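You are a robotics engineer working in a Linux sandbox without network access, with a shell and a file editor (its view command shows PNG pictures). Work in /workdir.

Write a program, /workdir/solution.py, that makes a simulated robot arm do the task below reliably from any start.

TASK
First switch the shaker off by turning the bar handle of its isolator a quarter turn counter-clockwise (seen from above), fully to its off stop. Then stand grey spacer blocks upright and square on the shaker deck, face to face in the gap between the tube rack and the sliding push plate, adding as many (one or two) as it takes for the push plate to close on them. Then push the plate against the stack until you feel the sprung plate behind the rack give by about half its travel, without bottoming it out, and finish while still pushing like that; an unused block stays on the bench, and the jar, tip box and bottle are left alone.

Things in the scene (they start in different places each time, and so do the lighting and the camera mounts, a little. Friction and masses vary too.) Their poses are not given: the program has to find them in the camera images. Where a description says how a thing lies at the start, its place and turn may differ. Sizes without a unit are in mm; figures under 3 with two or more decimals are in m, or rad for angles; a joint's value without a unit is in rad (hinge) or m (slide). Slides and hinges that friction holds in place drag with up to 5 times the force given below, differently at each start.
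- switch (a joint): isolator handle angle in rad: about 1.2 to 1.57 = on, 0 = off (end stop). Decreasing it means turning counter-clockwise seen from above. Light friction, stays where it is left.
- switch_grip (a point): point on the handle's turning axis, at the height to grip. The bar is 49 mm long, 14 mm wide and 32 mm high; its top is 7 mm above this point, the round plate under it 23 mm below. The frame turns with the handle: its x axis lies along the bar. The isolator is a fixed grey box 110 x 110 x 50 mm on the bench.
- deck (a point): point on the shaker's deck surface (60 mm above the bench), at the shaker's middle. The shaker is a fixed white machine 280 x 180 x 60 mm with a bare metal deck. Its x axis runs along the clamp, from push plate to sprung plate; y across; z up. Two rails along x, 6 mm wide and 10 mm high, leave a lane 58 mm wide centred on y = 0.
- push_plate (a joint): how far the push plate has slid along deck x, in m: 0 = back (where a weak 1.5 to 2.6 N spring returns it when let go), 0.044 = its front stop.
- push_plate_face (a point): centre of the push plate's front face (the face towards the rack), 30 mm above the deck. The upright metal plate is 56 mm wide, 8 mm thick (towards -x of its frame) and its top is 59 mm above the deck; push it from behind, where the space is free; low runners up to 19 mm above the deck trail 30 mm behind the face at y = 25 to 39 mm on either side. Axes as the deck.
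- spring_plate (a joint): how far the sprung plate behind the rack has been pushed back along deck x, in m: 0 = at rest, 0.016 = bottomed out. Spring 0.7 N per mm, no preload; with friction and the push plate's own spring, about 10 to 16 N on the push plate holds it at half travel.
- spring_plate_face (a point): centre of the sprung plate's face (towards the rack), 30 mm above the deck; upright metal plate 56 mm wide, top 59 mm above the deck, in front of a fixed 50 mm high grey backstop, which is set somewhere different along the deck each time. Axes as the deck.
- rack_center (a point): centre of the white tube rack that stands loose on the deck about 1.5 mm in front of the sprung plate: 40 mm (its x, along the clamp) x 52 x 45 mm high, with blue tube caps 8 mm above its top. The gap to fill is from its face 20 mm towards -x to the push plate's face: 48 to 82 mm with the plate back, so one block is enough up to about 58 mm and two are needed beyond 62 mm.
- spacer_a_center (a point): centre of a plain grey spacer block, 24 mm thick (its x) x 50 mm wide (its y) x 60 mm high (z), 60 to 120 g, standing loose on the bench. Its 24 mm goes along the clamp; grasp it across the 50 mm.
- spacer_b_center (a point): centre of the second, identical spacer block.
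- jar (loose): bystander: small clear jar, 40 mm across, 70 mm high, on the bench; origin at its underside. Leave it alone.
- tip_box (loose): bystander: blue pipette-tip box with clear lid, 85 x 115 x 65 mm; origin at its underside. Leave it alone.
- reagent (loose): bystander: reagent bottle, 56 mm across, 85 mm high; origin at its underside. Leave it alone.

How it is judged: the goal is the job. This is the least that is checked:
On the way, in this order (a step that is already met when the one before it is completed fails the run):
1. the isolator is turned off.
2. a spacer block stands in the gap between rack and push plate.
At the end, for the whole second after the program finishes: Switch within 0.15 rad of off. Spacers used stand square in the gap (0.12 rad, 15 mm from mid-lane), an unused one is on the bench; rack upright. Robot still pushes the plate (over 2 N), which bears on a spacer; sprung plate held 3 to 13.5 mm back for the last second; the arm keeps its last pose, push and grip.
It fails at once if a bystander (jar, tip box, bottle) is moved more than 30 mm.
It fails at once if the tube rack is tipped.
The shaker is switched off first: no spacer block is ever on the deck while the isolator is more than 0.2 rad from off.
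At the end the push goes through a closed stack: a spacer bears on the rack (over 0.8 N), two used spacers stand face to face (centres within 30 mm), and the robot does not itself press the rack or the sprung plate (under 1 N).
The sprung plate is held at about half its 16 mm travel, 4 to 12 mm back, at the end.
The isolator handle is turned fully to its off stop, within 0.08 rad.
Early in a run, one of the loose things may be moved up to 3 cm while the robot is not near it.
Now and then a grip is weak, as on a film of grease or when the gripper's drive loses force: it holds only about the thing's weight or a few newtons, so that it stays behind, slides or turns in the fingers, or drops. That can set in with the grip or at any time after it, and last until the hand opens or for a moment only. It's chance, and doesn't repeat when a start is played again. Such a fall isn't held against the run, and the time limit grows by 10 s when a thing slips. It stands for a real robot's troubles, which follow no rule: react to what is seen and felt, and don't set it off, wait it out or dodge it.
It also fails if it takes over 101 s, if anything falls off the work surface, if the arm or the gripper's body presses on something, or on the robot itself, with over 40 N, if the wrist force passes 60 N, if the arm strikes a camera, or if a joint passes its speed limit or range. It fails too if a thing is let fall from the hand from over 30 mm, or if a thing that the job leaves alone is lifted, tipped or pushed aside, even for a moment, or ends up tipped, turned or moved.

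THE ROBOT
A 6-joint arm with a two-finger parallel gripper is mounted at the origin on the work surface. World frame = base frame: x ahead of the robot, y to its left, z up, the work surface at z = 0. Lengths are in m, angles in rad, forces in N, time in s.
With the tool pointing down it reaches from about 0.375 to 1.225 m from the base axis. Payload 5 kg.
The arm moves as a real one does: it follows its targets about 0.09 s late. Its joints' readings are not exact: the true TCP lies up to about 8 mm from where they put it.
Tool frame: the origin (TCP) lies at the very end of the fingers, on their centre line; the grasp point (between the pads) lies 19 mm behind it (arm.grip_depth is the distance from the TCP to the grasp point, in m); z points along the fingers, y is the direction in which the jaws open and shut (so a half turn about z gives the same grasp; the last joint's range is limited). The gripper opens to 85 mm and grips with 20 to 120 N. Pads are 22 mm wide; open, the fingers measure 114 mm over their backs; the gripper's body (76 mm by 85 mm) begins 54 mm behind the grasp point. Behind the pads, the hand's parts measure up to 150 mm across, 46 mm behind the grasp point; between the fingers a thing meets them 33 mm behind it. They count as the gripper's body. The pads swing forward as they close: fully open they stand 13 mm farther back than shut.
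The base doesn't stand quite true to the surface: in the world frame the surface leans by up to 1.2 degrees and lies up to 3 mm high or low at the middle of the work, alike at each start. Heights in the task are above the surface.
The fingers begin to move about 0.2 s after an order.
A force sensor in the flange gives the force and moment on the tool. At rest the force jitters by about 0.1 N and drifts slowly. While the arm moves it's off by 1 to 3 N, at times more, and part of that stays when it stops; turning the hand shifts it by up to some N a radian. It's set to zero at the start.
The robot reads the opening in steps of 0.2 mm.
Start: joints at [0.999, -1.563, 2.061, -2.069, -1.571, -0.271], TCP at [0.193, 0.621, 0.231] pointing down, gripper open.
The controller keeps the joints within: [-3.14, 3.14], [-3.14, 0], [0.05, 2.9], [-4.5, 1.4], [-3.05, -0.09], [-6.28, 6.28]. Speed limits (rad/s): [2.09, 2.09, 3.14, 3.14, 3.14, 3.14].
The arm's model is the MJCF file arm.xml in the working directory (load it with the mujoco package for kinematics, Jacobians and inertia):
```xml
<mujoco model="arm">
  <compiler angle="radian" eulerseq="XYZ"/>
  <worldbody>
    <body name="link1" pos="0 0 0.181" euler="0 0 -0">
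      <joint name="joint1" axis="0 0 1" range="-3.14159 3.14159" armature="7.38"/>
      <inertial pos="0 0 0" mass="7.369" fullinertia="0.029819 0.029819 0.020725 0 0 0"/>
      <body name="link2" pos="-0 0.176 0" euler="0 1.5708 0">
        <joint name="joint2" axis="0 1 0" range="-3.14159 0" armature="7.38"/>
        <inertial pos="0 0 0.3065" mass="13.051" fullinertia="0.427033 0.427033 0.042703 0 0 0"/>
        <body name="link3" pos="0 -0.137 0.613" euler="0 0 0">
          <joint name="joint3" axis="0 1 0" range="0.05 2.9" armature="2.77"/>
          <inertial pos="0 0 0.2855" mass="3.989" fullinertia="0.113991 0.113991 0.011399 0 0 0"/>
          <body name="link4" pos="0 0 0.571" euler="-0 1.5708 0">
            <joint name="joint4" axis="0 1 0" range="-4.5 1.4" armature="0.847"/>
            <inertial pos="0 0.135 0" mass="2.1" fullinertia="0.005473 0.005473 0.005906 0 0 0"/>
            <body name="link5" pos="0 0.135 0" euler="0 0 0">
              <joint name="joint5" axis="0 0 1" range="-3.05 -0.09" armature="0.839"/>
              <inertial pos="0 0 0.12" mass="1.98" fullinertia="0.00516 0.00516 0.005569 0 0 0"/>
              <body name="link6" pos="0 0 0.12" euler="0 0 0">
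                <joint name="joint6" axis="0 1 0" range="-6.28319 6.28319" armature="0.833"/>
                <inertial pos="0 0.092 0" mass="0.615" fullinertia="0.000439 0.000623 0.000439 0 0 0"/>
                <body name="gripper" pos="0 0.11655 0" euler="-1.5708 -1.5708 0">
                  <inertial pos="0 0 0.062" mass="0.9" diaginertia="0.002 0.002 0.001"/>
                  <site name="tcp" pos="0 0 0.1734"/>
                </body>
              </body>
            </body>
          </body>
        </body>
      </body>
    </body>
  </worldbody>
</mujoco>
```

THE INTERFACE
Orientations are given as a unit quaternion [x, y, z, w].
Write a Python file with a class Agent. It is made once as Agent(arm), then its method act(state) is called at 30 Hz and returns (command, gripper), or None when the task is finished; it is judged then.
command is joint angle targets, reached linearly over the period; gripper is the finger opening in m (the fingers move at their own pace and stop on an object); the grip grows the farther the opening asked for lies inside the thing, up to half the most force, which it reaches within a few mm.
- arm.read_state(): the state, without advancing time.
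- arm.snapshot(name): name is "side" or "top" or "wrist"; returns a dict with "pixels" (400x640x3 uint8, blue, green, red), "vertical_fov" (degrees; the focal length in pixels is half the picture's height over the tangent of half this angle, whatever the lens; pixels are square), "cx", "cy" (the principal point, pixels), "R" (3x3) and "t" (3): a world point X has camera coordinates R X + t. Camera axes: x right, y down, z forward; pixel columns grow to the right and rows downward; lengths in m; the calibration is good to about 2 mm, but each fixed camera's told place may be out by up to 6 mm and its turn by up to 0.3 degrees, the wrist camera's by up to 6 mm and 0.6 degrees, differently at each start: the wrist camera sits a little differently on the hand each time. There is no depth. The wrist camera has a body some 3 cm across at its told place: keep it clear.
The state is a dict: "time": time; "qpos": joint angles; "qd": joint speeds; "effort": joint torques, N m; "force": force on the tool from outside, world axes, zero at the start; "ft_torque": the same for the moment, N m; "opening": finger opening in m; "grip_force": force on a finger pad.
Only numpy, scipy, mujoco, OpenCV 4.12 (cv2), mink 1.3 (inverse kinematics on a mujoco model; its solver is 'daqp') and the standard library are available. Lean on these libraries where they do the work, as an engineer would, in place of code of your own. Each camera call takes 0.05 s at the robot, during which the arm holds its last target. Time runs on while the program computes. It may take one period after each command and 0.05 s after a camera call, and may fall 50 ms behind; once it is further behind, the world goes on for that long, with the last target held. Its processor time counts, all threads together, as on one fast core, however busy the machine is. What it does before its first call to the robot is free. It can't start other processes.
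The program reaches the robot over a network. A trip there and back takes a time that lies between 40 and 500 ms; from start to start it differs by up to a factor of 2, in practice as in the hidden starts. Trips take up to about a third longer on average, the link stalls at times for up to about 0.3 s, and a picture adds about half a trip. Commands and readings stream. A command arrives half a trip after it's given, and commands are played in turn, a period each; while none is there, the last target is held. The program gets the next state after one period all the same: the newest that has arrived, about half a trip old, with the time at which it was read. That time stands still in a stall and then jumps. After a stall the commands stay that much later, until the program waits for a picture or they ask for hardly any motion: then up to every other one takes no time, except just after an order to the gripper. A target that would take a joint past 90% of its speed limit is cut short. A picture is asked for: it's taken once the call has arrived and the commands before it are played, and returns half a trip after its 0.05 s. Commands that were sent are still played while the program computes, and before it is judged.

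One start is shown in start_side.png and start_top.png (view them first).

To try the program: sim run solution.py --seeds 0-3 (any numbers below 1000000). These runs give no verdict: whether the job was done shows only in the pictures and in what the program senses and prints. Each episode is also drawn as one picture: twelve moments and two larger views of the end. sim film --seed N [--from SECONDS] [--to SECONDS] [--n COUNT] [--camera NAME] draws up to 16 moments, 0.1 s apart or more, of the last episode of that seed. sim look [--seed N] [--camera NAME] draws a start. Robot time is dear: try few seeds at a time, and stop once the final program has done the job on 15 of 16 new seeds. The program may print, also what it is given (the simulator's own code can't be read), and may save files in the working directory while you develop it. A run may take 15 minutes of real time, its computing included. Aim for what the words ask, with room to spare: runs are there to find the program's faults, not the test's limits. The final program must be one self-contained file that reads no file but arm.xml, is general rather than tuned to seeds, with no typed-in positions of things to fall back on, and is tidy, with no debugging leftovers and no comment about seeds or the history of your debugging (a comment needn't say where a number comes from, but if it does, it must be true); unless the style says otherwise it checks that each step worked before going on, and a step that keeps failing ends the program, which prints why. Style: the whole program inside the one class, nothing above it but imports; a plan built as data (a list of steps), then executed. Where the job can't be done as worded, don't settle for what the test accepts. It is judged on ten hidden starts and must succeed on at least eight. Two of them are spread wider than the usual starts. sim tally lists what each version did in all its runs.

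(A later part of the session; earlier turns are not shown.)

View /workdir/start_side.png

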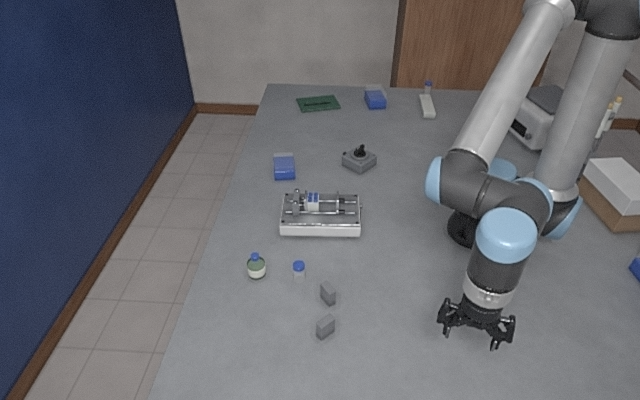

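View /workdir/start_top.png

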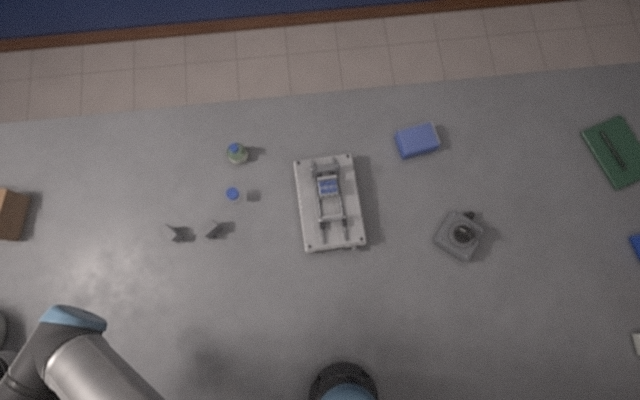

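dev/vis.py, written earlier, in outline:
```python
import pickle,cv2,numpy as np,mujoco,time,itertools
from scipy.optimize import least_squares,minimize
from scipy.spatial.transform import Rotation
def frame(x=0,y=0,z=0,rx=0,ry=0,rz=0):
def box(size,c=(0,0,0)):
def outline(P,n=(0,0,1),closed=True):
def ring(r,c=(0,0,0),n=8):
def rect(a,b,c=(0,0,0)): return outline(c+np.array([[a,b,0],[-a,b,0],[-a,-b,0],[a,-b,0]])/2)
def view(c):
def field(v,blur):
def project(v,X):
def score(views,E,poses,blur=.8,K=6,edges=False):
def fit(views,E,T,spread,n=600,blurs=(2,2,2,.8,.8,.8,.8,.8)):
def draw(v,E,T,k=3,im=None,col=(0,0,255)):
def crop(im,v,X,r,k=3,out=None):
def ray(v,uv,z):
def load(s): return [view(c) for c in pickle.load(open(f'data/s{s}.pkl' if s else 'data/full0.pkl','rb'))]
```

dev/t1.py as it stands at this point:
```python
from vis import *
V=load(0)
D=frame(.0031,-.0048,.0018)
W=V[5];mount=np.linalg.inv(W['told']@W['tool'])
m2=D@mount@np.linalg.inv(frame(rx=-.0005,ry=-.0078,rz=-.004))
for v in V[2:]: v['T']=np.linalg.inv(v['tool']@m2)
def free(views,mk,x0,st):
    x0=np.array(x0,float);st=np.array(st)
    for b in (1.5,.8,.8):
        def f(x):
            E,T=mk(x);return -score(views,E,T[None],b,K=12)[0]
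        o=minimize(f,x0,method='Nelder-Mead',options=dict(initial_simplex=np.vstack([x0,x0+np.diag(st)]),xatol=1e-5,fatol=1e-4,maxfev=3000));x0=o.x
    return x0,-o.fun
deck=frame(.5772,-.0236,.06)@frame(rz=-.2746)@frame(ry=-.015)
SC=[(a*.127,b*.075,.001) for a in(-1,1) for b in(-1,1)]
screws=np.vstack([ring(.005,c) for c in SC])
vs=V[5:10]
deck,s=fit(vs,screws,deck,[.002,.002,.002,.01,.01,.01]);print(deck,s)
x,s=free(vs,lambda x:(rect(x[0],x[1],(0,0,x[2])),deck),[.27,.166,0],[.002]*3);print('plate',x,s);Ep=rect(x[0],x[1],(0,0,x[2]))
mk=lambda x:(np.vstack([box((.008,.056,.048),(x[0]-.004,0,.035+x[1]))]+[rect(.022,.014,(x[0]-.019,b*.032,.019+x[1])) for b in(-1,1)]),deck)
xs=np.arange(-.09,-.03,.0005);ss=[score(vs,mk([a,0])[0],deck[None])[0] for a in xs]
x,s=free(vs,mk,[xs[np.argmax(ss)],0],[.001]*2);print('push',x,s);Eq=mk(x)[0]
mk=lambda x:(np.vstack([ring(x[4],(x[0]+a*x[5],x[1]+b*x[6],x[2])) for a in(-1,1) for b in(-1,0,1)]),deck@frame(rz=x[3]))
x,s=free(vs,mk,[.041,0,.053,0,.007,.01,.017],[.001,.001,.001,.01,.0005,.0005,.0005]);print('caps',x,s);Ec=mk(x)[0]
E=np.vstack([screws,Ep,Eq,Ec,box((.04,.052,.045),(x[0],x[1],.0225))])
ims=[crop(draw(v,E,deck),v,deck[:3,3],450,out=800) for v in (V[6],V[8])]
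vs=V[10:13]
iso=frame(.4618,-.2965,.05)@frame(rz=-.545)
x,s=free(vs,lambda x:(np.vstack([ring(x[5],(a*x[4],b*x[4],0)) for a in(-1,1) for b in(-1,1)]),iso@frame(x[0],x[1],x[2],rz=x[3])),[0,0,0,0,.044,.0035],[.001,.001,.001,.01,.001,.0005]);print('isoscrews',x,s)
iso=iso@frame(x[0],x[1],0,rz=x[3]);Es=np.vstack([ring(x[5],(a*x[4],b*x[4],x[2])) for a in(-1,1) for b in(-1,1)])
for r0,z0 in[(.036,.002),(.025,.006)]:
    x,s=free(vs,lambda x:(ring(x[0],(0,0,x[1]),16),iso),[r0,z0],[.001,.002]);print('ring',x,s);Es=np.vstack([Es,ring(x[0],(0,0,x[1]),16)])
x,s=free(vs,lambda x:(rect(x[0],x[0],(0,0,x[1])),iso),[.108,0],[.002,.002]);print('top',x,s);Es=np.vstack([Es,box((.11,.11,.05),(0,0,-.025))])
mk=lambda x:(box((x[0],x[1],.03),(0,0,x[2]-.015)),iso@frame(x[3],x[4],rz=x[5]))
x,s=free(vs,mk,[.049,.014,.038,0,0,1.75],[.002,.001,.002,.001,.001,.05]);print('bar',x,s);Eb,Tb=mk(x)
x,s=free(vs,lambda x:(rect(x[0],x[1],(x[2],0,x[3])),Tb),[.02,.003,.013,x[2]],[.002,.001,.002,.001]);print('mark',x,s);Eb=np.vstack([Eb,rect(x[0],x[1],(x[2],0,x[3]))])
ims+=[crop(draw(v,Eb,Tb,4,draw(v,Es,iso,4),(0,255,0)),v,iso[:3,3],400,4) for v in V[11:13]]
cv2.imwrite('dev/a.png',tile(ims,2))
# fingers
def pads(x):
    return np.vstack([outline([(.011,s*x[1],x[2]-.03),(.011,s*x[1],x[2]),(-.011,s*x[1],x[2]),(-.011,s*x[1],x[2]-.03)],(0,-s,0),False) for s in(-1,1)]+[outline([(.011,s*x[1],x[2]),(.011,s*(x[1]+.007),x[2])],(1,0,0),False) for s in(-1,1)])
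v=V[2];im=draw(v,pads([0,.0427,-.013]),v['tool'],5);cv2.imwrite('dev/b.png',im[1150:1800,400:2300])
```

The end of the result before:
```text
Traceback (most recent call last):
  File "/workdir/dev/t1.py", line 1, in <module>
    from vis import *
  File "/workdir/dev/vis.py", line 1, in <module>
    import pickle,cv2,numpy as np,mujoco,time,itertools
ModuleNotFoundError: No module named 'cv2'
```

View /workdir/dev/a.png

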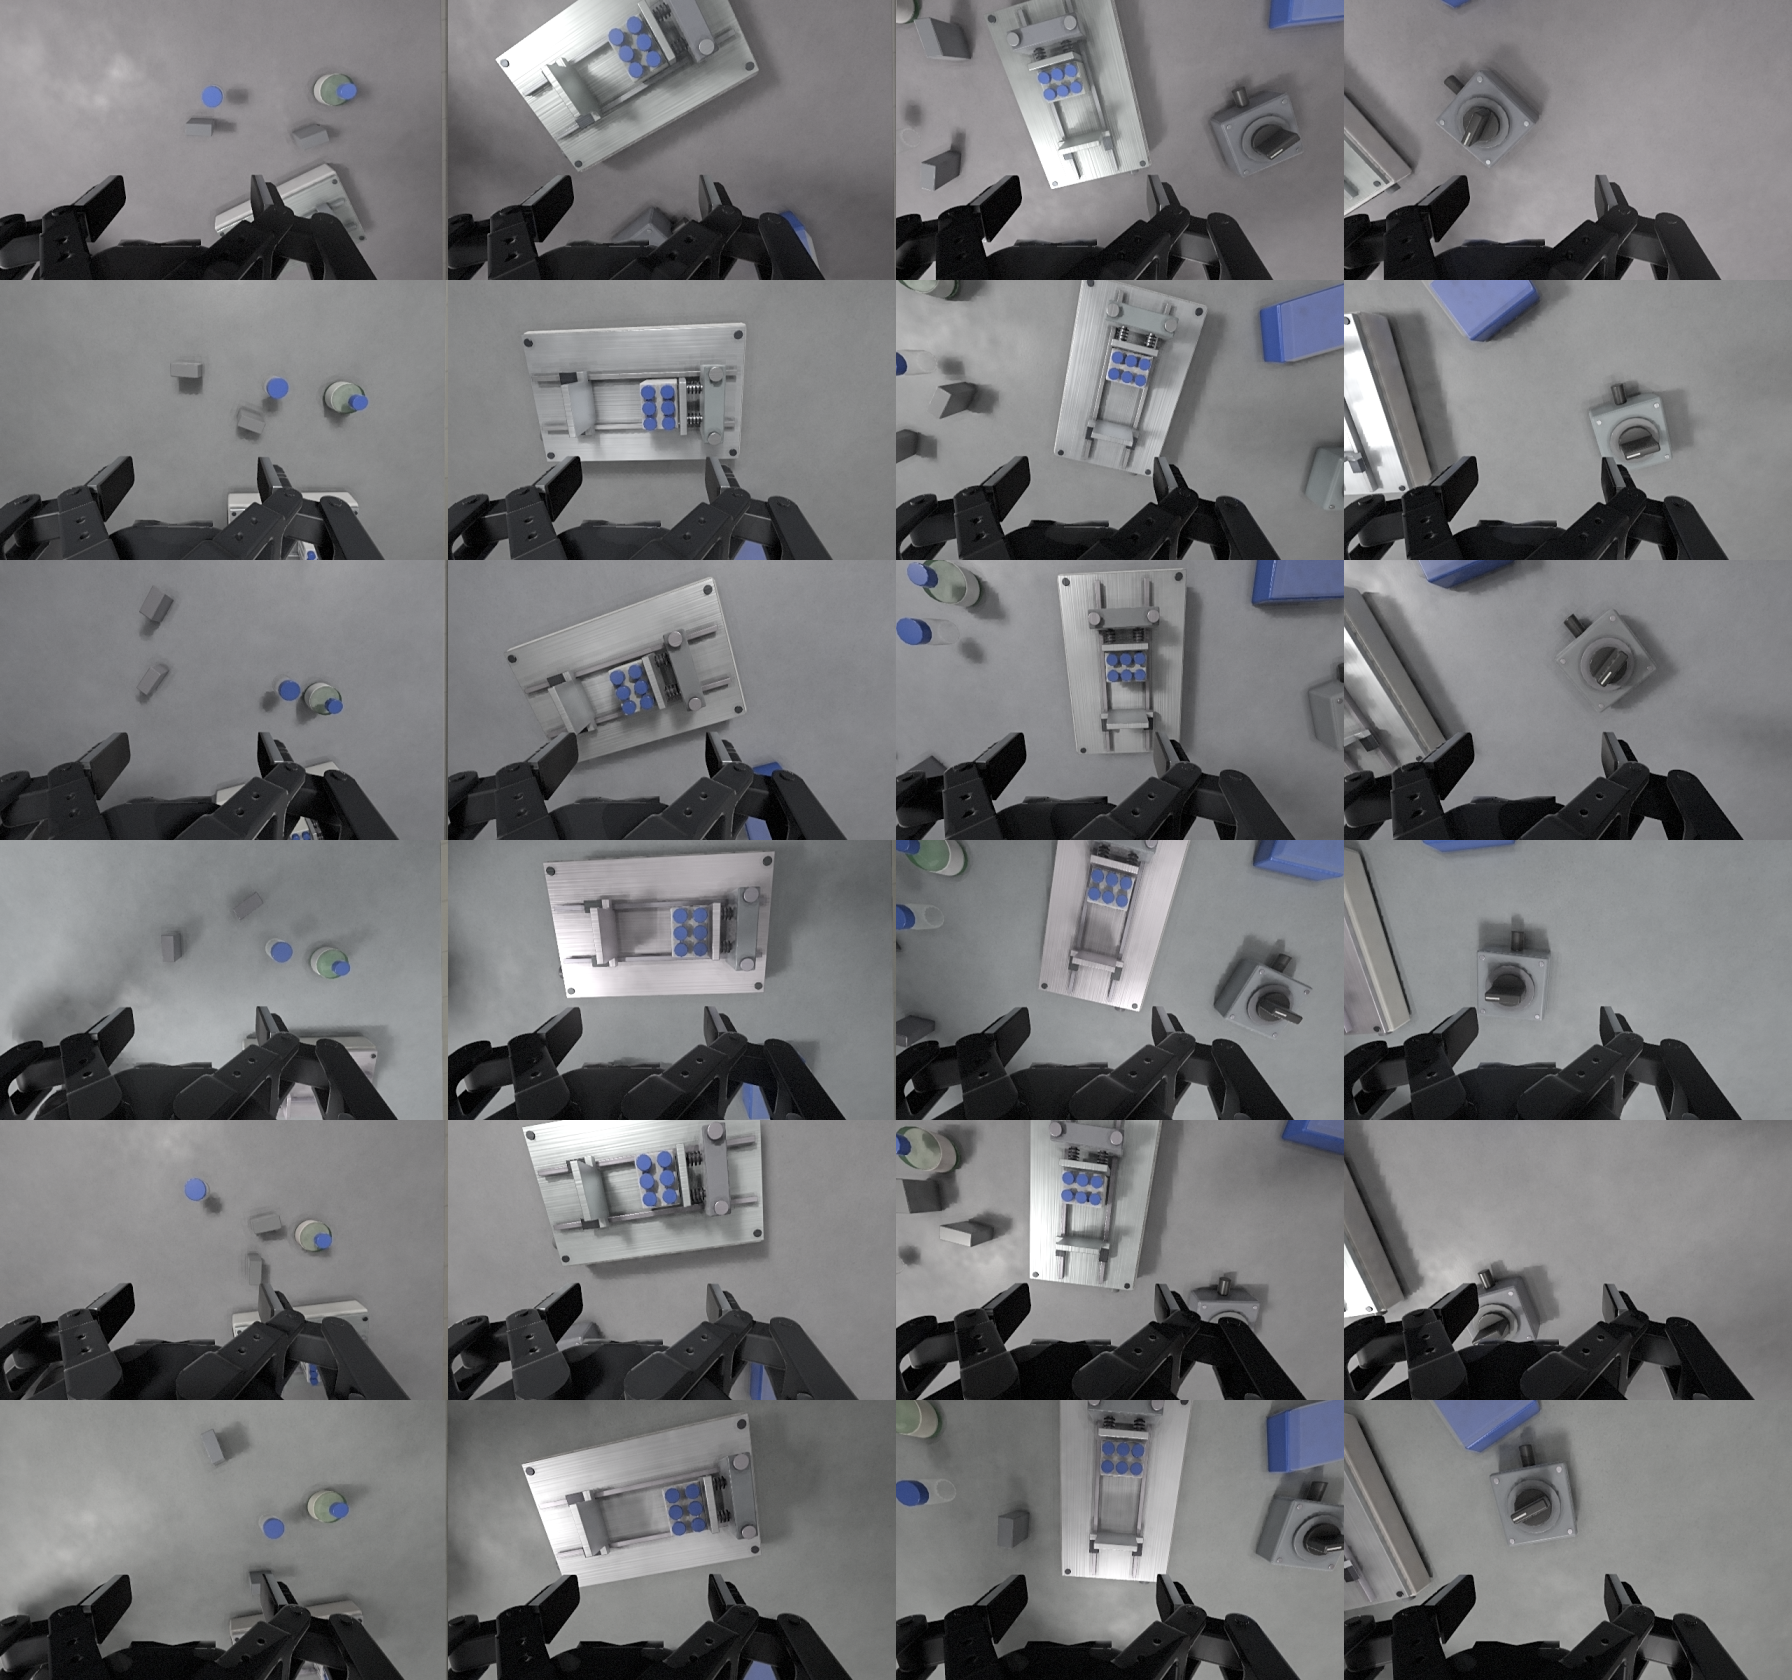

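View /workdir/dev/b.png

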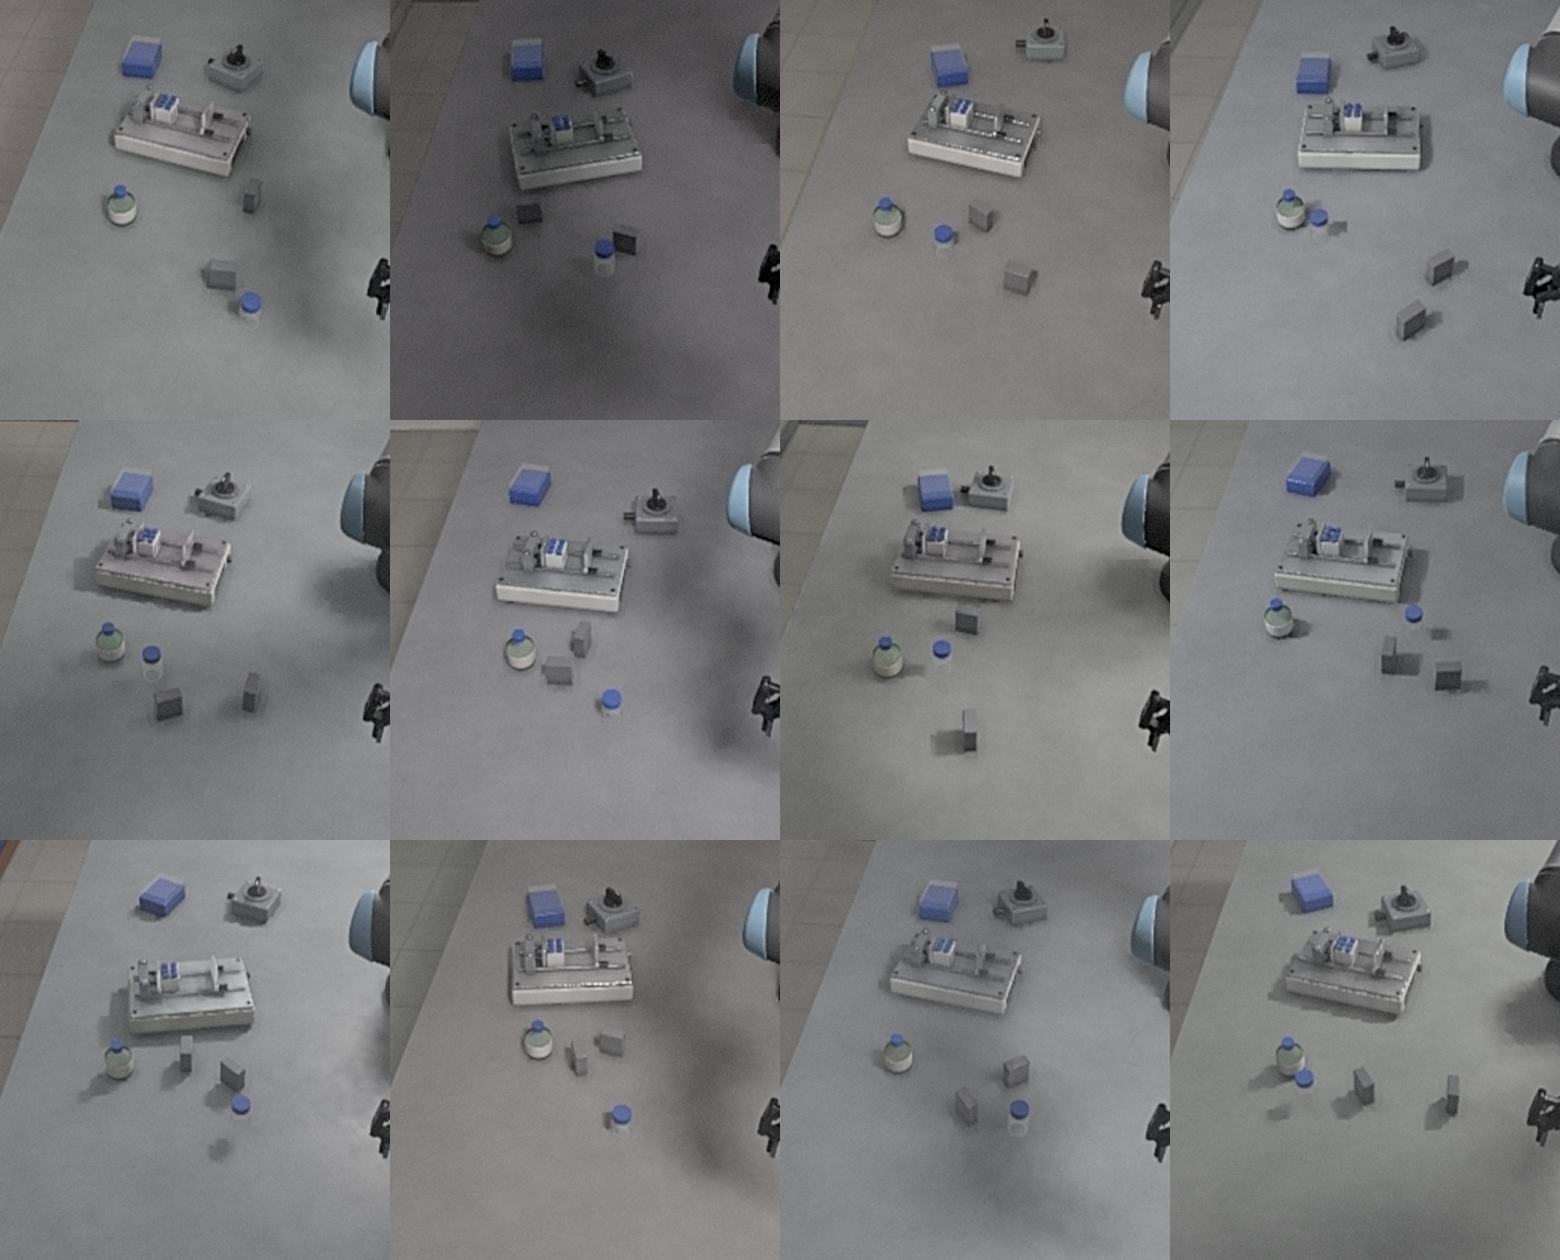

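```bash
cd /workdir; sed -i 's/D=frame(.0031,-.0048,.0018)/D=frame(.0038,-.0045,.0018)/; s/rx=-.0005,ry=-.0078,rz=-.004/rx=.0011,ry=-.0068,rz=-.0047/; s/deck,s=fit(vs,screws,deck,\[.002,.002,.002,.01,.01,.01\])/deck,s=fit(vs,screws,deck,[.005,.005,.005,.02,.02,.01],n=2000);deck,s=fit(vs,screws,deck,[.002,.002,.002,.01,.01,.005],blurs=[.8]*15)/; s/^iso=frame(.4618,-.2965,.05)@frame(rz=-.545)/iso=frame(.4618,-.2965,.05)@frame(rz=-.545);iso,s=fit(vs,np.vstack([ring(.0035,(a*.044,b*.044,0)) for a in(-1,1) for b in(-1,1)]),iso,[.006,.006,.004,0,0,.03],n=3000);print(iso,s)/' dev/t1.py; python dev/t1.py
```

```text
[[ 0.9616  0.2732 -0.0245  0.5814]
 [-0.2731  0.9619  0.0106 -0.0252]
 [ 0.0264 -0.0035  0.9996  0.0643]
 [ 0.      0.      0.      1.    ]] 1.2435662
plate [ 0.2706  0.1698 -0.0004] 1.0736634731292725
push [-0.0557 -0.0005] 0.7680519819259644
caps [0.0413 0.0006 0.0524 0.0036 0.0069 0.0101 0.0172] 0.8446677327156067
[[ 0.8496  0.5274  0.      0.4647]
 [-0.5274  0.8496  0.     -0.2999]
 [ 0.      0.      1.      0.0546]
 [ 0.      0.      0.      1.    ]] 1.0895506
isoscrews [-0.0001 -0.     -0.0001 -0.      0.044   0.0035] 1.0905948877334595
ring [0.0366 0.0019] 0.6930530667304993
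ring [0.0265 0.0088] 0.9491336941719055
top [ 0.104  -0.0013] 1.0536028146743774
bar [ 0.0488  0.0137  0.0399 -0.0008 -0.0005  1.6349] 0.8121275305747986
mark [0.0187 0.0026 0.013  0.0432] 1.3521145582199097
```

View /workdir/dev/a.png

View /workdir/dev/b.png

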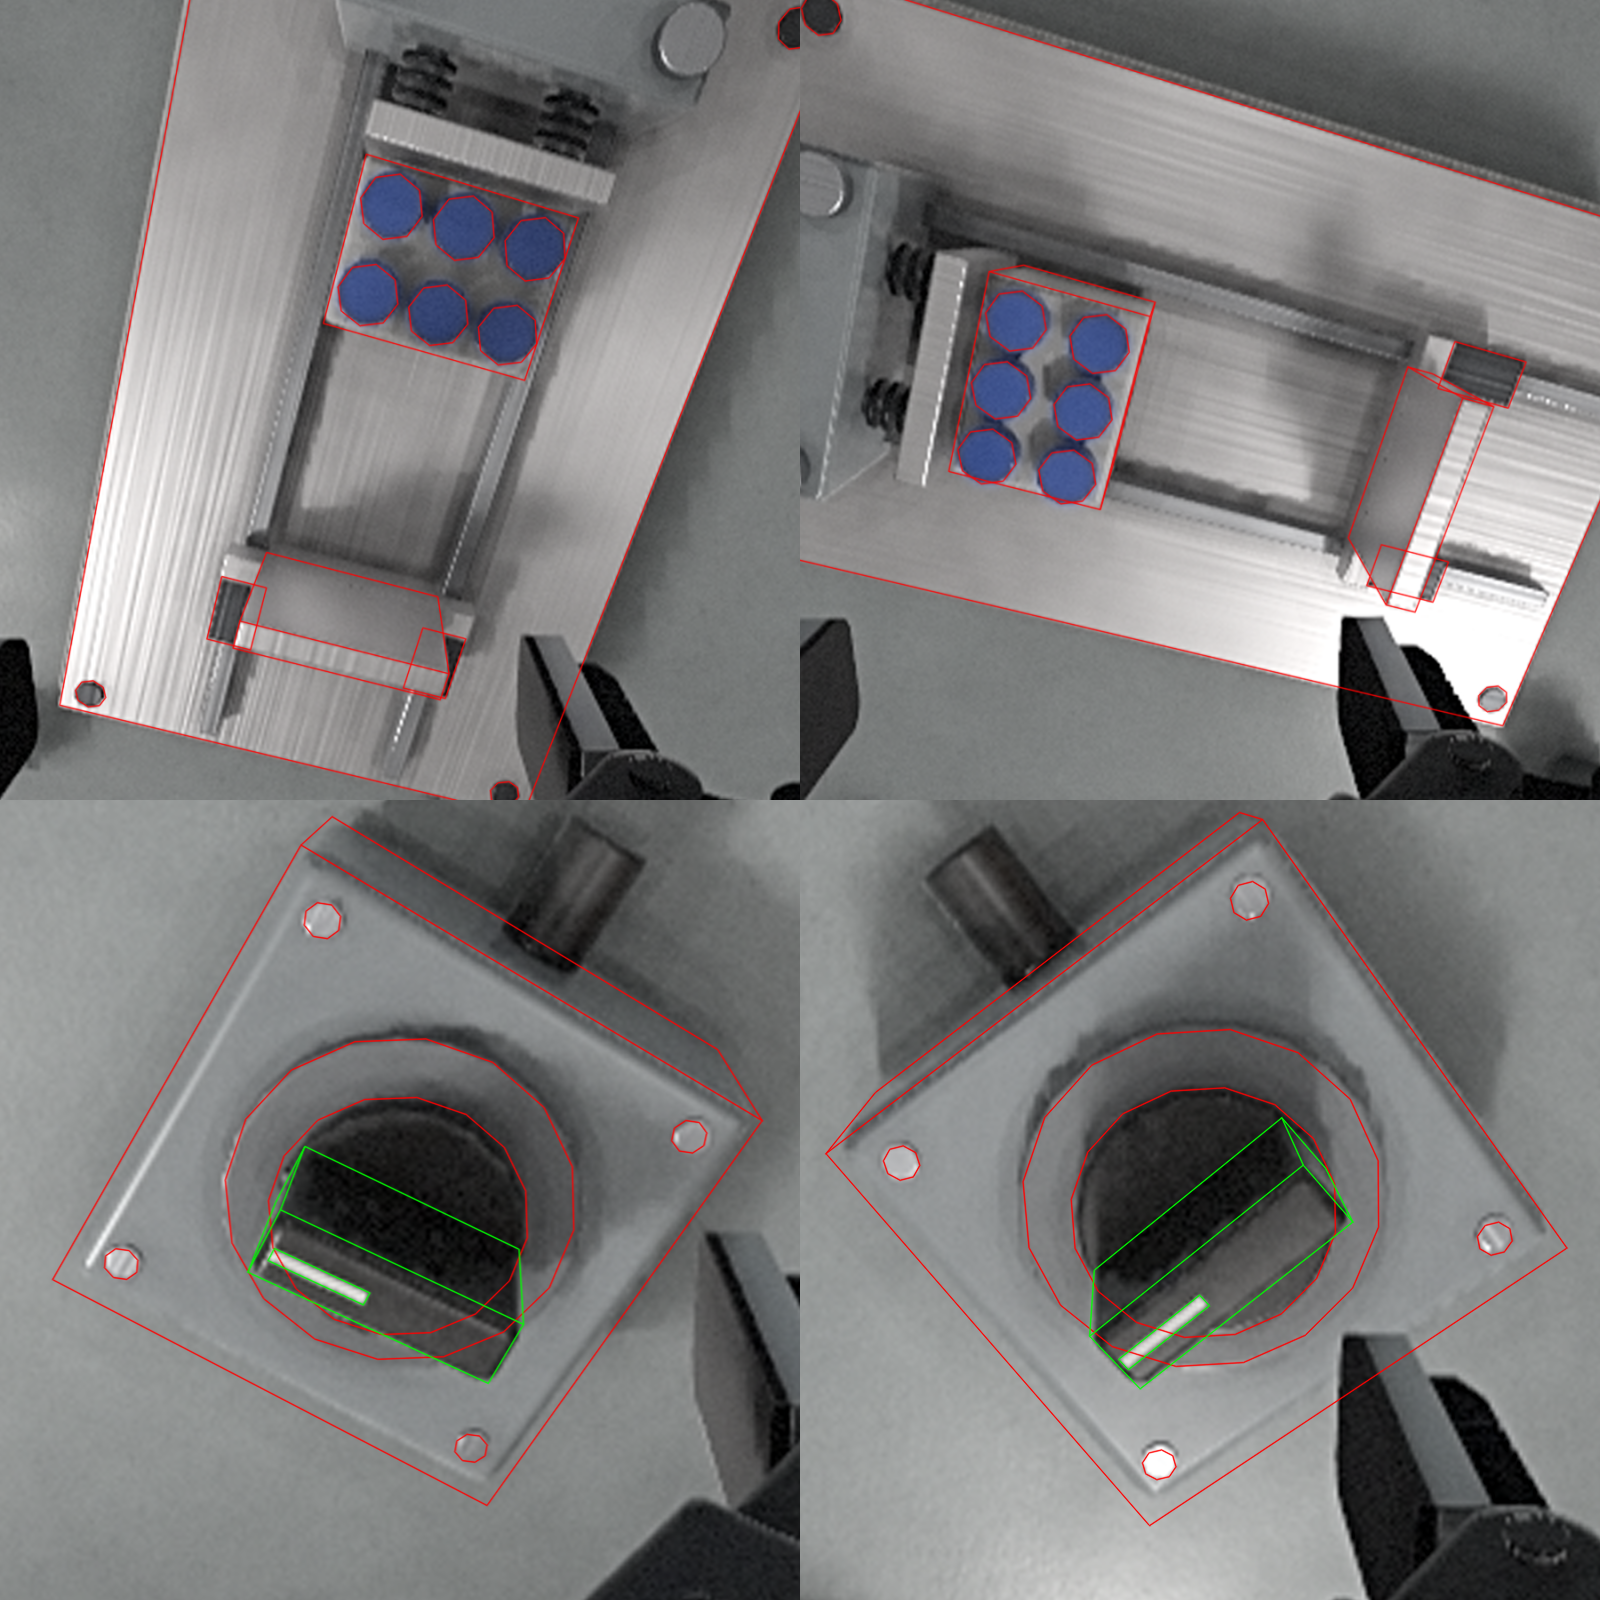

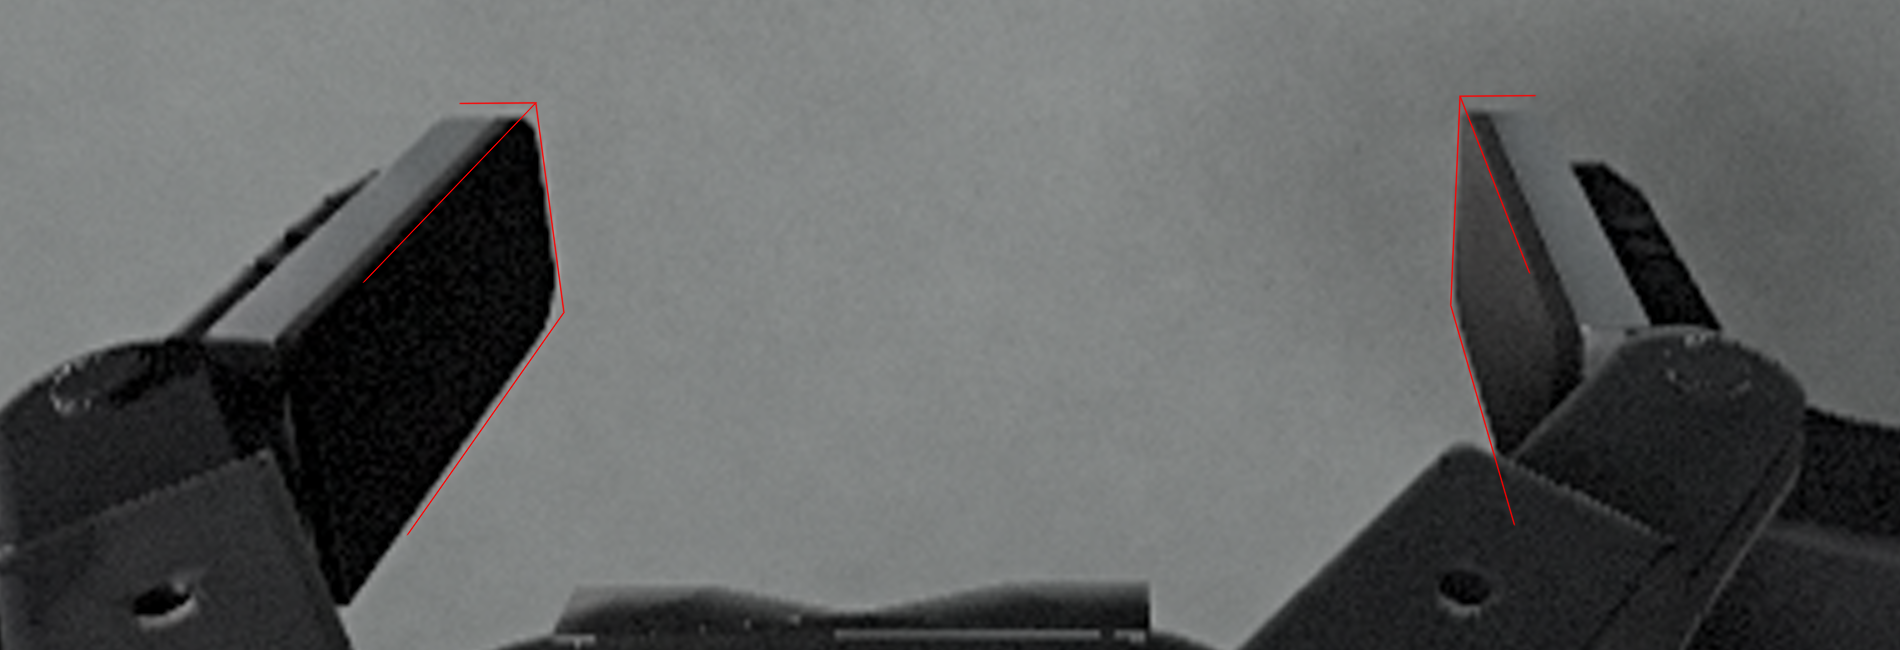

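```bash
cd /workdir; cat > dev/t2.py <<'E'
from vis import *
FLIP=frame(rx=np.pi)
SC=np.array([(a*.127,b*.075,.0005) for a in(-1,1) for b in(-1,1)])
CAP=np.array([(a*.01,b*.0172,.053) for a in(-1,1) for b in(-1,0,1)])
DECK=np.vstack([rect(.27,.17)]+[ring(.005,c) for c in SC])
CAPS=np.vstack([ring(.007,c) for c in CAP])
PUSH=np.vstack([box((.008,.056,.048),(-.004,0,.035))]+[rect(.022,.014,(-.019,b*.032,.019)) for b in(-1,1)])
def pads(w=.0105,g=.0430,z=.013):
    E=[]
    for s in(-1,1):
        E+=[outline([(w-.002,s*g,z),(-w+.003,s*g,z)],(0,-s,0),False),outline([(-w,s*g,z+.004),(-w,s*g,z+.022)],(0,-s,0),False),outline([(w,s*(g+.001),z),(w,s*(g+.006),z)],(1,0,0),False),outline([(w,s*(g+.0013),z+.002),(w,s*(g+.0013),z+.03)],(1,0,0),False)]
    return np.vstack(E)
def app(T,X): return X@T[:3,:3].T+T[:3,3]
def blues(v):
    p=cv2.GaussianBlur(v['px'],(0,0),1).astype(float);m=((p[...,0]-p[...,2])/(p.sum(2)+30)>.11).astype('uint8')
    n,_,st,c=cv2.connectedComponentsWithStats(cv2.morphologyEx(m,cv2.MORPH_CLOSE,np.ones((5,5))));return c[1:][st[1:,4]>12]
def coarse(v):
    P=ray(v,blues(v),.113);P=P[(np.hypot(P[:,0],P[:,1])<1.1)]
    i,yaw,dx=[a.ravel() for a in np.meshgrid(np.arange(len(P)),np.arange(0,2*np.pi,.06),[.012,.02,.028,.036,.044])]
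    T=frame(P[i,0],P[i,1],.06,rz=yaw)@frame(-dx);s=score([v],rect(.275,.175),T,2,K=12);return fit([v],DECK,T[s.argmax()],[.008,.008,0,0,0,.05],200,(2,.8,.8,.8))
def calib(V,ids,P,verbose=True,usepads=True):
    w=V[2];H=w['tool']@FLIP;told=np.linalg.inv(w['told']@H)
    w['T']=w['told'];T,sp=fit([w],P,H,[.008,.008,.008,0,0,.012],2500,(2,2,2,2,.8,.8,.8,.8,.8,.8))
    C=np.array([(a*.0105,b*.043,.013) for a in(-1,1) for b in(-1,1)]);puv=project(w,app(T,C));mount=np.linalg.inv(w['told']@T)
    deck,s0=coarse(V[0]);obs=[];d0=deck
    for i in ids:
        v=V[i];v['T']=np.linalg.inv(v['tool']@FLIP@mount)
        deck,s=fit([v],DECK,deck,[.015,.015,.012,.0,.0,.04],1500);deck,s=fit([v],DECK,deck,[.002,.002,.003,.02,.02,.005],200)
        xs=frame(np.arange(0,.06,.001));r=deck@xs[score([v],CAPS,deck@xs,2).argmax()];r,sr=fit([v],CAPS,r,[.003,.004,.002,0,0,.05],200)
        for k,(T,c,rad) in enumerate([(deck,c,.005) for c in SC]+[(r,c,.007) for c in CAP]):
            if k<4: t,sk=fit([v],ring(rad),T@frame(*c),[.002,.002,0,0,0,0],100,[.8]*3)
            else: t,sk=T@frame(*c),sr
            if sk>.6: obs.append((v,k,project(v,t[:3,3])))
    rx=(np.linalg.inv(deck)@r)[0,3]
    def res(x):
        m=told@frame(*x[:6]);D=deck@frame(*x[6:12]);X=np.vstack([app(D,SC),app(D@frame(x[12],x[13],rz=x[14]),CAP)]);o=[]
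        for v,k,uv in obs:
            v['T']=np.linalg.inv(v['tool']@FLIP@m);o+=list((project(v,X[k])-uv)*(1 if k<4 else .4))
        w['T']=np.linalg.inv(H@m);o+=list((project(w,app(H,C))-puv).ravel()*(.5 if usepads else .001))
        return np.r_[o,x[:3]/.004*.3,x[3:6]/.006*.3]
    o=least_squares(res,np.r_[np.zeros(12),rx,0,0],loss='soft_l1',f_scale=.5,x_scale=.01);x=o.x;res(x);D=deck@frame(*x[6:12]);m=told@frame(*x[:6])
    xs=np.arange(-.08,-.03,.0003);ss=score([V[i] for i in ids],PUSH,D@frame(xs));
    if verbose: print(f'pads {sp:.2f} top {s0:.2f} n {len(obs)} rms {np.sqrt(np.mean(o.fun[:-14]**2)):.2f} mount',x[:6]*1e3,'padres',o.fun[-14:-6].round(1),'\n   deck',D[:3,3],D[:2,2],(D-d0)[:2,3],'rack',x[12:],'push',xs[ss.argmax()].round(4),ss.max().round(2),'gap',(x[12]-.02-xs[ss.argmax()]).round(4))
    for v in V[2:]: v['T']=np.linalg.inv(v['tool']@FLIP@m)
    return D,m
if __name__=='__main__':
  ims=[]
  for s in range(9):
    V=load(s);t=time.time();D,m=calib(V,[4,5] if s else [5,6,7,8],pads(),usepads=False);v=V[2];H=v['tool']@FLIP
    o=minimize(lambda x:-score([v],pads(*x[:3]),(H@frame(x[3],x[4]))[None],1.2)[0],[.0105,.043,.013,0,0],method='Nelder-Mead',options=dict(initial_simplex=np.array([.0105,.043,.013,0,0])+np.vstack([np.zeros(5),np.eye(5)*.001]),xatol=1e-5));print('   padfit',o.x*1e3,o.fun,time.time()-t)
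    D,m=calib(V,[4,5] if s else [5,7],pads())
    ims.append(draw(v,pads(),H,3)[690:1020,330:1280])
  cv2.imwrite('dev/a.png',tile(ims,2))
E
python dev/t2.py
```

```text
pads 1.31 top 1.00 n 38 rms 0.15 mount [-5.1185 -2.9583 -0.7465  1.3178  9.9169 -3.9288] padres [-0. -0.  0. -0. -0. -0.  0. -0.] 
   deck [ 0.5817 -0.0253  0.0663] [-0.0232  0.0083] [-0.0011 -0.0034] rack [0.0408 0.0011 0.0034] push -0.0557 0.71 gap 0.0765
   padfit [10.7344 43.3274 14.4718 -1.1296 -0.2556] -1.3977843523025513 1.779954433441162
pads 1.31 top 1.00 n 19 rms 0.15 mount [-4.287  -5.4874  1.1381 -5.3695  5.9059 -0.5955] padres [ 0.  -0.2 -0.2 -0.   0.1 -0.1 -0.2 -0. ] 
   deck [ 0.5817 -0.025   0.0643] [-0.0145  0.0103] [-0.0012 -0.0033] rack [0.0403 0.001  0.0036] push -0.056 0.71 gap 0.0763
pads 1.23 top 0.96 n 18 rms 0.06 mount [ 1.8952 -1.6593 -0.4462  2.9604  3.7024  1.0414] padres [-0. -0.  0. -0. -0. -0.  0. -0.] 
   deck [0.5745 0.0426 0.0645] [-0.0253  0.0076] [ 0.0085 -0.0121] rack [ 0.0239 -0.0007 -0.0128] push -0.0557 0.66 gap 0.0596
   padfit [11.0477 42.9579 13.7682 -0.2597 -0.0982] -1.4343758821487427 1.1198604106903076
pads 1.22 top 0.96 n 18 rms 0.10 mount [ 1.005  -2.858   0.3486  0.4955  7.3983 -4.9785] padres [-0.  -0.3 -0.1  0.2 -0.1 -0.3 -0.1  0.2] 
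   deck [0.574  0.0426 0.0633] [-0.0263  0.0103] [ 0.0082 -0.0121] rack [ 0.024  -0.0007 -0.0128] push -0.0557 0.65 gap 0.0597
pads 1.24 top 0.86 n 20 rms 0.06 mount [-2.3338 -3.7714 -0.9138  0.1253 -4.2185 -0.7796] padres [ 0. -0.  0. -0.  0. -0. -0. -0.] 
   deck [ 0.5587 -0.0224  0.0635] [-0.0253  0.0098] [-0.0039 -0.0023] rack [0.0342 0.0007 0.0042] push -0.0551 0.73 gap 0.0693
   padfit [10.1119 42.4636 13.1728 -0.4927  0.374 ] -1.3562394380569458 0.719853401184082
pads 1.23 top 0.86 n 20 rms 0.10 mount [-2.3461 -5.5178 -1.3424 -4.932  -3.7224 -6.8584] padres [ 0.1 -0.2 -0.1  0.   0.  -0.2 -0.3  0. ] 
   deck [ 0.5588 -0.0223  0.0637] [-0.0224  0.0125] [-0.0037 -0.0022] rack [0.0342 0.0007 0.0041] push -0.0554 0.73 gap 0.0696
pads 1.16 top 0.28 n 0 rms nan mount [-0.0043 -0.0071  0.0016  0.0024 -0.0014  0.0006] padres [-0. -0. -0. -0. -0. -0. -0. -0.] 
   deck [0.5628 0.2724 0.0343] [ 0.0293 -0.001 ] [ 0.001  -0.0095] rack [0.0462 0.     0.    ] push -0.0302 0.02 gap 0.0564
   padfit [11.2418 43.7791 13.4934 -0.7949 -1.4296] -1.337910532951355 0.5510976314544678
pads 1.15 top 0.28 n 0 rms nan mount [-1.686  -1.2404  2.4643  0.5474 -0.6929 -2.0209] padres [ 0. -0.  0.  0. -0. -0. -0.  0.] 
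   deck [0.56   0.2666 0.0428] [-0.0031  0.0385] [-0.0018 -0.0153] rack [0.0512 0.     0.    ] push -0.077 0.02 gap 0.1082
pads 1.09 top 0.35 n 0 rms nan mount [-0.0074  0.0105 -0.0045 -0.0037 -0.0029  0.0001] padres [-0.  0. -0.  0. -0.  0. -0.  0.] 
   deck [0.6426 0.2253 0.0263] [-0.0019  0.0354] [-0.0131  0.0143] rack [0.0226 0.     0.    ] push -0.05 0.06 gap 0.0526
   padfit [11.4456 43.5098 13.562  -0.9033 -0.455 ] -0.9994738101959229 0.6182966232299805
pads 1.10 top 0.34 n 1 rms 0.00 mount [-1.4765  2.8689 -4.1862 -1.1143  0.2061 11.2036] padres [-0.   0.1 -0.1 -0.1  0.1  0.1  0.  -0.1] 
   deck [ 0.6826  0.2313 -0.0224] [-0.0428  0.0189] [0.0215 0.0215] rack [0.0607 0.     0.    ] push -0.0335 0.06 gap 0.0742
pads 1.26 top 1.00 n 17 rms 0.06 mount [-2.8907  4.4252  1.0312 -0.502  -2.465  -0.8791] padres [ 0.  0. -0.  0.  0.  0. -0.  0.] 
   deck [0.5922 0.0282 0.062 ] [-0.0186  0.0105] [ 0.0052 -0.0026] rack [ 0.0145  0.0012 -0.0004] push -0.0557 0.77 gap 0.0502
   padfit [10.1475 42.316  13.2768  0.5037 -0.41  ] -1.3447093963623047 0.8639280796051025
pads 1.26 top 1.00 n 17 rms 0.08 mount [-3.0037  4.1224 -1.0317 -3.096  -2.3793 -1.5428] padres [ 0.  -0.1 -0.  -0.   0.  -0.1 -0.1  0. ] 
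   deck [0.5921 0.0283 0.064 ] [-0.0185  0.0123] [ 0.005  -0.0024] rack [0.0146 0.0012 0.0015] push -0.0557 0.78 gap 0.0503
pads 1.17 top 0.37 n 1 rms 0.00 mount [-0.0089 -0.0063  0.0013  0.0021 -0.003   0.001 ] padres [-0. -0. -0. -0. -0. -0. -0. -0.] 
   deck [ 0.6207 -0.2296  0.0704] [-0.051  0.065] [0.0124 0.0048] rack [0.0258 0.     0.    ] push -0.08 0.11 gap 0.0858
   padfit [12.0912 43.4163 12.2932 -0.3029  1.334 ] -0.2053389996290207 0.6980893611907959
pads 1.17 top 0.37 n 2 rms 0.00 mount [-3.3465 -0.8527  4.465   0.4917  0.0921  5.5782] padres [-0.   0.  -0.  -0.1  0.   0.1  0.  -0.1] 
   deck [ 0.6024 -0.2143  0.0812] [-0.0078 -0.0197] [-0.0054  0.02  ] rack [0.0257 0.     0.    ] push -0.0707 0.15 gap 0.0764
pads 1.23 top 0.99 n 18 rms 0.05 mount [ 0.7038  0.6893  0.1919  6.356  -1.9122 -0.5893] padres [-0. -0. -0. -0. -0. -0.  0. -0.] 
   deck [0.5812 0.0372 0.0648] [-0.0183  0.0057] [ 0.0056 -0.0019] rack [0.0238 0.0006 0.0036] push -0.0551 0.88 gap 0.0589
   padfit [11.0632 43.0433 13.9998 -0.4532 -0.4096] -1.3899599313735962 1.0826318264007568
pads 1.22 top 0.91 n 18 rms 0.13 mount [ 0.6429 -1.2322  1.5904  1.6849 -3.32    2.524 ] padres [ 0.1 -0.  -0.1 -0.1  0.1 -0.1 -0.1 -0.1] 
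   deck [0.5813 0.0375 0.0629] [-0.0148  0.0087] [0.0064 0.0003] rack [0.0237 0.0006 0.0043] push -0.0554 0.88 gap 0.0591
pads 1.29 top 0.24 n 0 rms nan mount [ 0.0016 -0.0049  0.0014  0.0017  0.0006  0.    ] padres [ 0. -0.  0. -0.  0. -0.  0. -0.] 
   deck [0.646  0.1997 0.021 ] [-0.0087  0.0438] [-0.0153 -0.0394] rack [0.0212 0.     0.    ] push -0.0494 0.21 gap 0.0506
   padfit [10.898  42.853  14.0493 -0.8776  0.4407] -1.4249716997146606 0.9074151515960693
pads 1.29 top 0.24 n 0 rms nan mount [ 0.2415 -1.636   0.6566  0.5766 -0.9066 -8.0784] padres [ 0.  -0.1  0.   0.1 -0.  -0.1 -0.   0.1] 
   deck [0.6454 0.2092 0.0274] [0.0412 0.0132] [-0.0164 -0.0314] rack [0.0176 0.     0.    ] push -0.0479 0.17 gap 0.0455
numpy/_core/fromnumeric.py:3860: RuntimeWarning: Mean of empty slice.
  return _methods._mean(a, axis=axis, dtype=dtype,
numpy/_core/_methods.py:144: RuntimeWarning: invalid value encountered in scalar divide
  ret = ret.dtype.type(ret / rcount)
```

```bash
cd /workdir; cat > dev/t3.py <<'E'
from vis import *
ims=[]
for s in range(9):
    V=load(s)
    for v in V[:2]:
        p=cv2.GaussianBlur(v['px'].astype(np.float32),(0,0),1.5);b=(p[...,0]-(p[...,1]+p[...,2])/2)/(p.mean(2)+20);b-=np.median(b)
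        ims.append(cv2.applyColorMap(np.clip(b*500,0,255).astype('uint8'),cv2.COLORMAP_JET)[80:380,150:500])
cv2.imwrite('dev/a.png',tile(ims,6))
E
python dev/t3.py
```

View /workdir/dev/a.png

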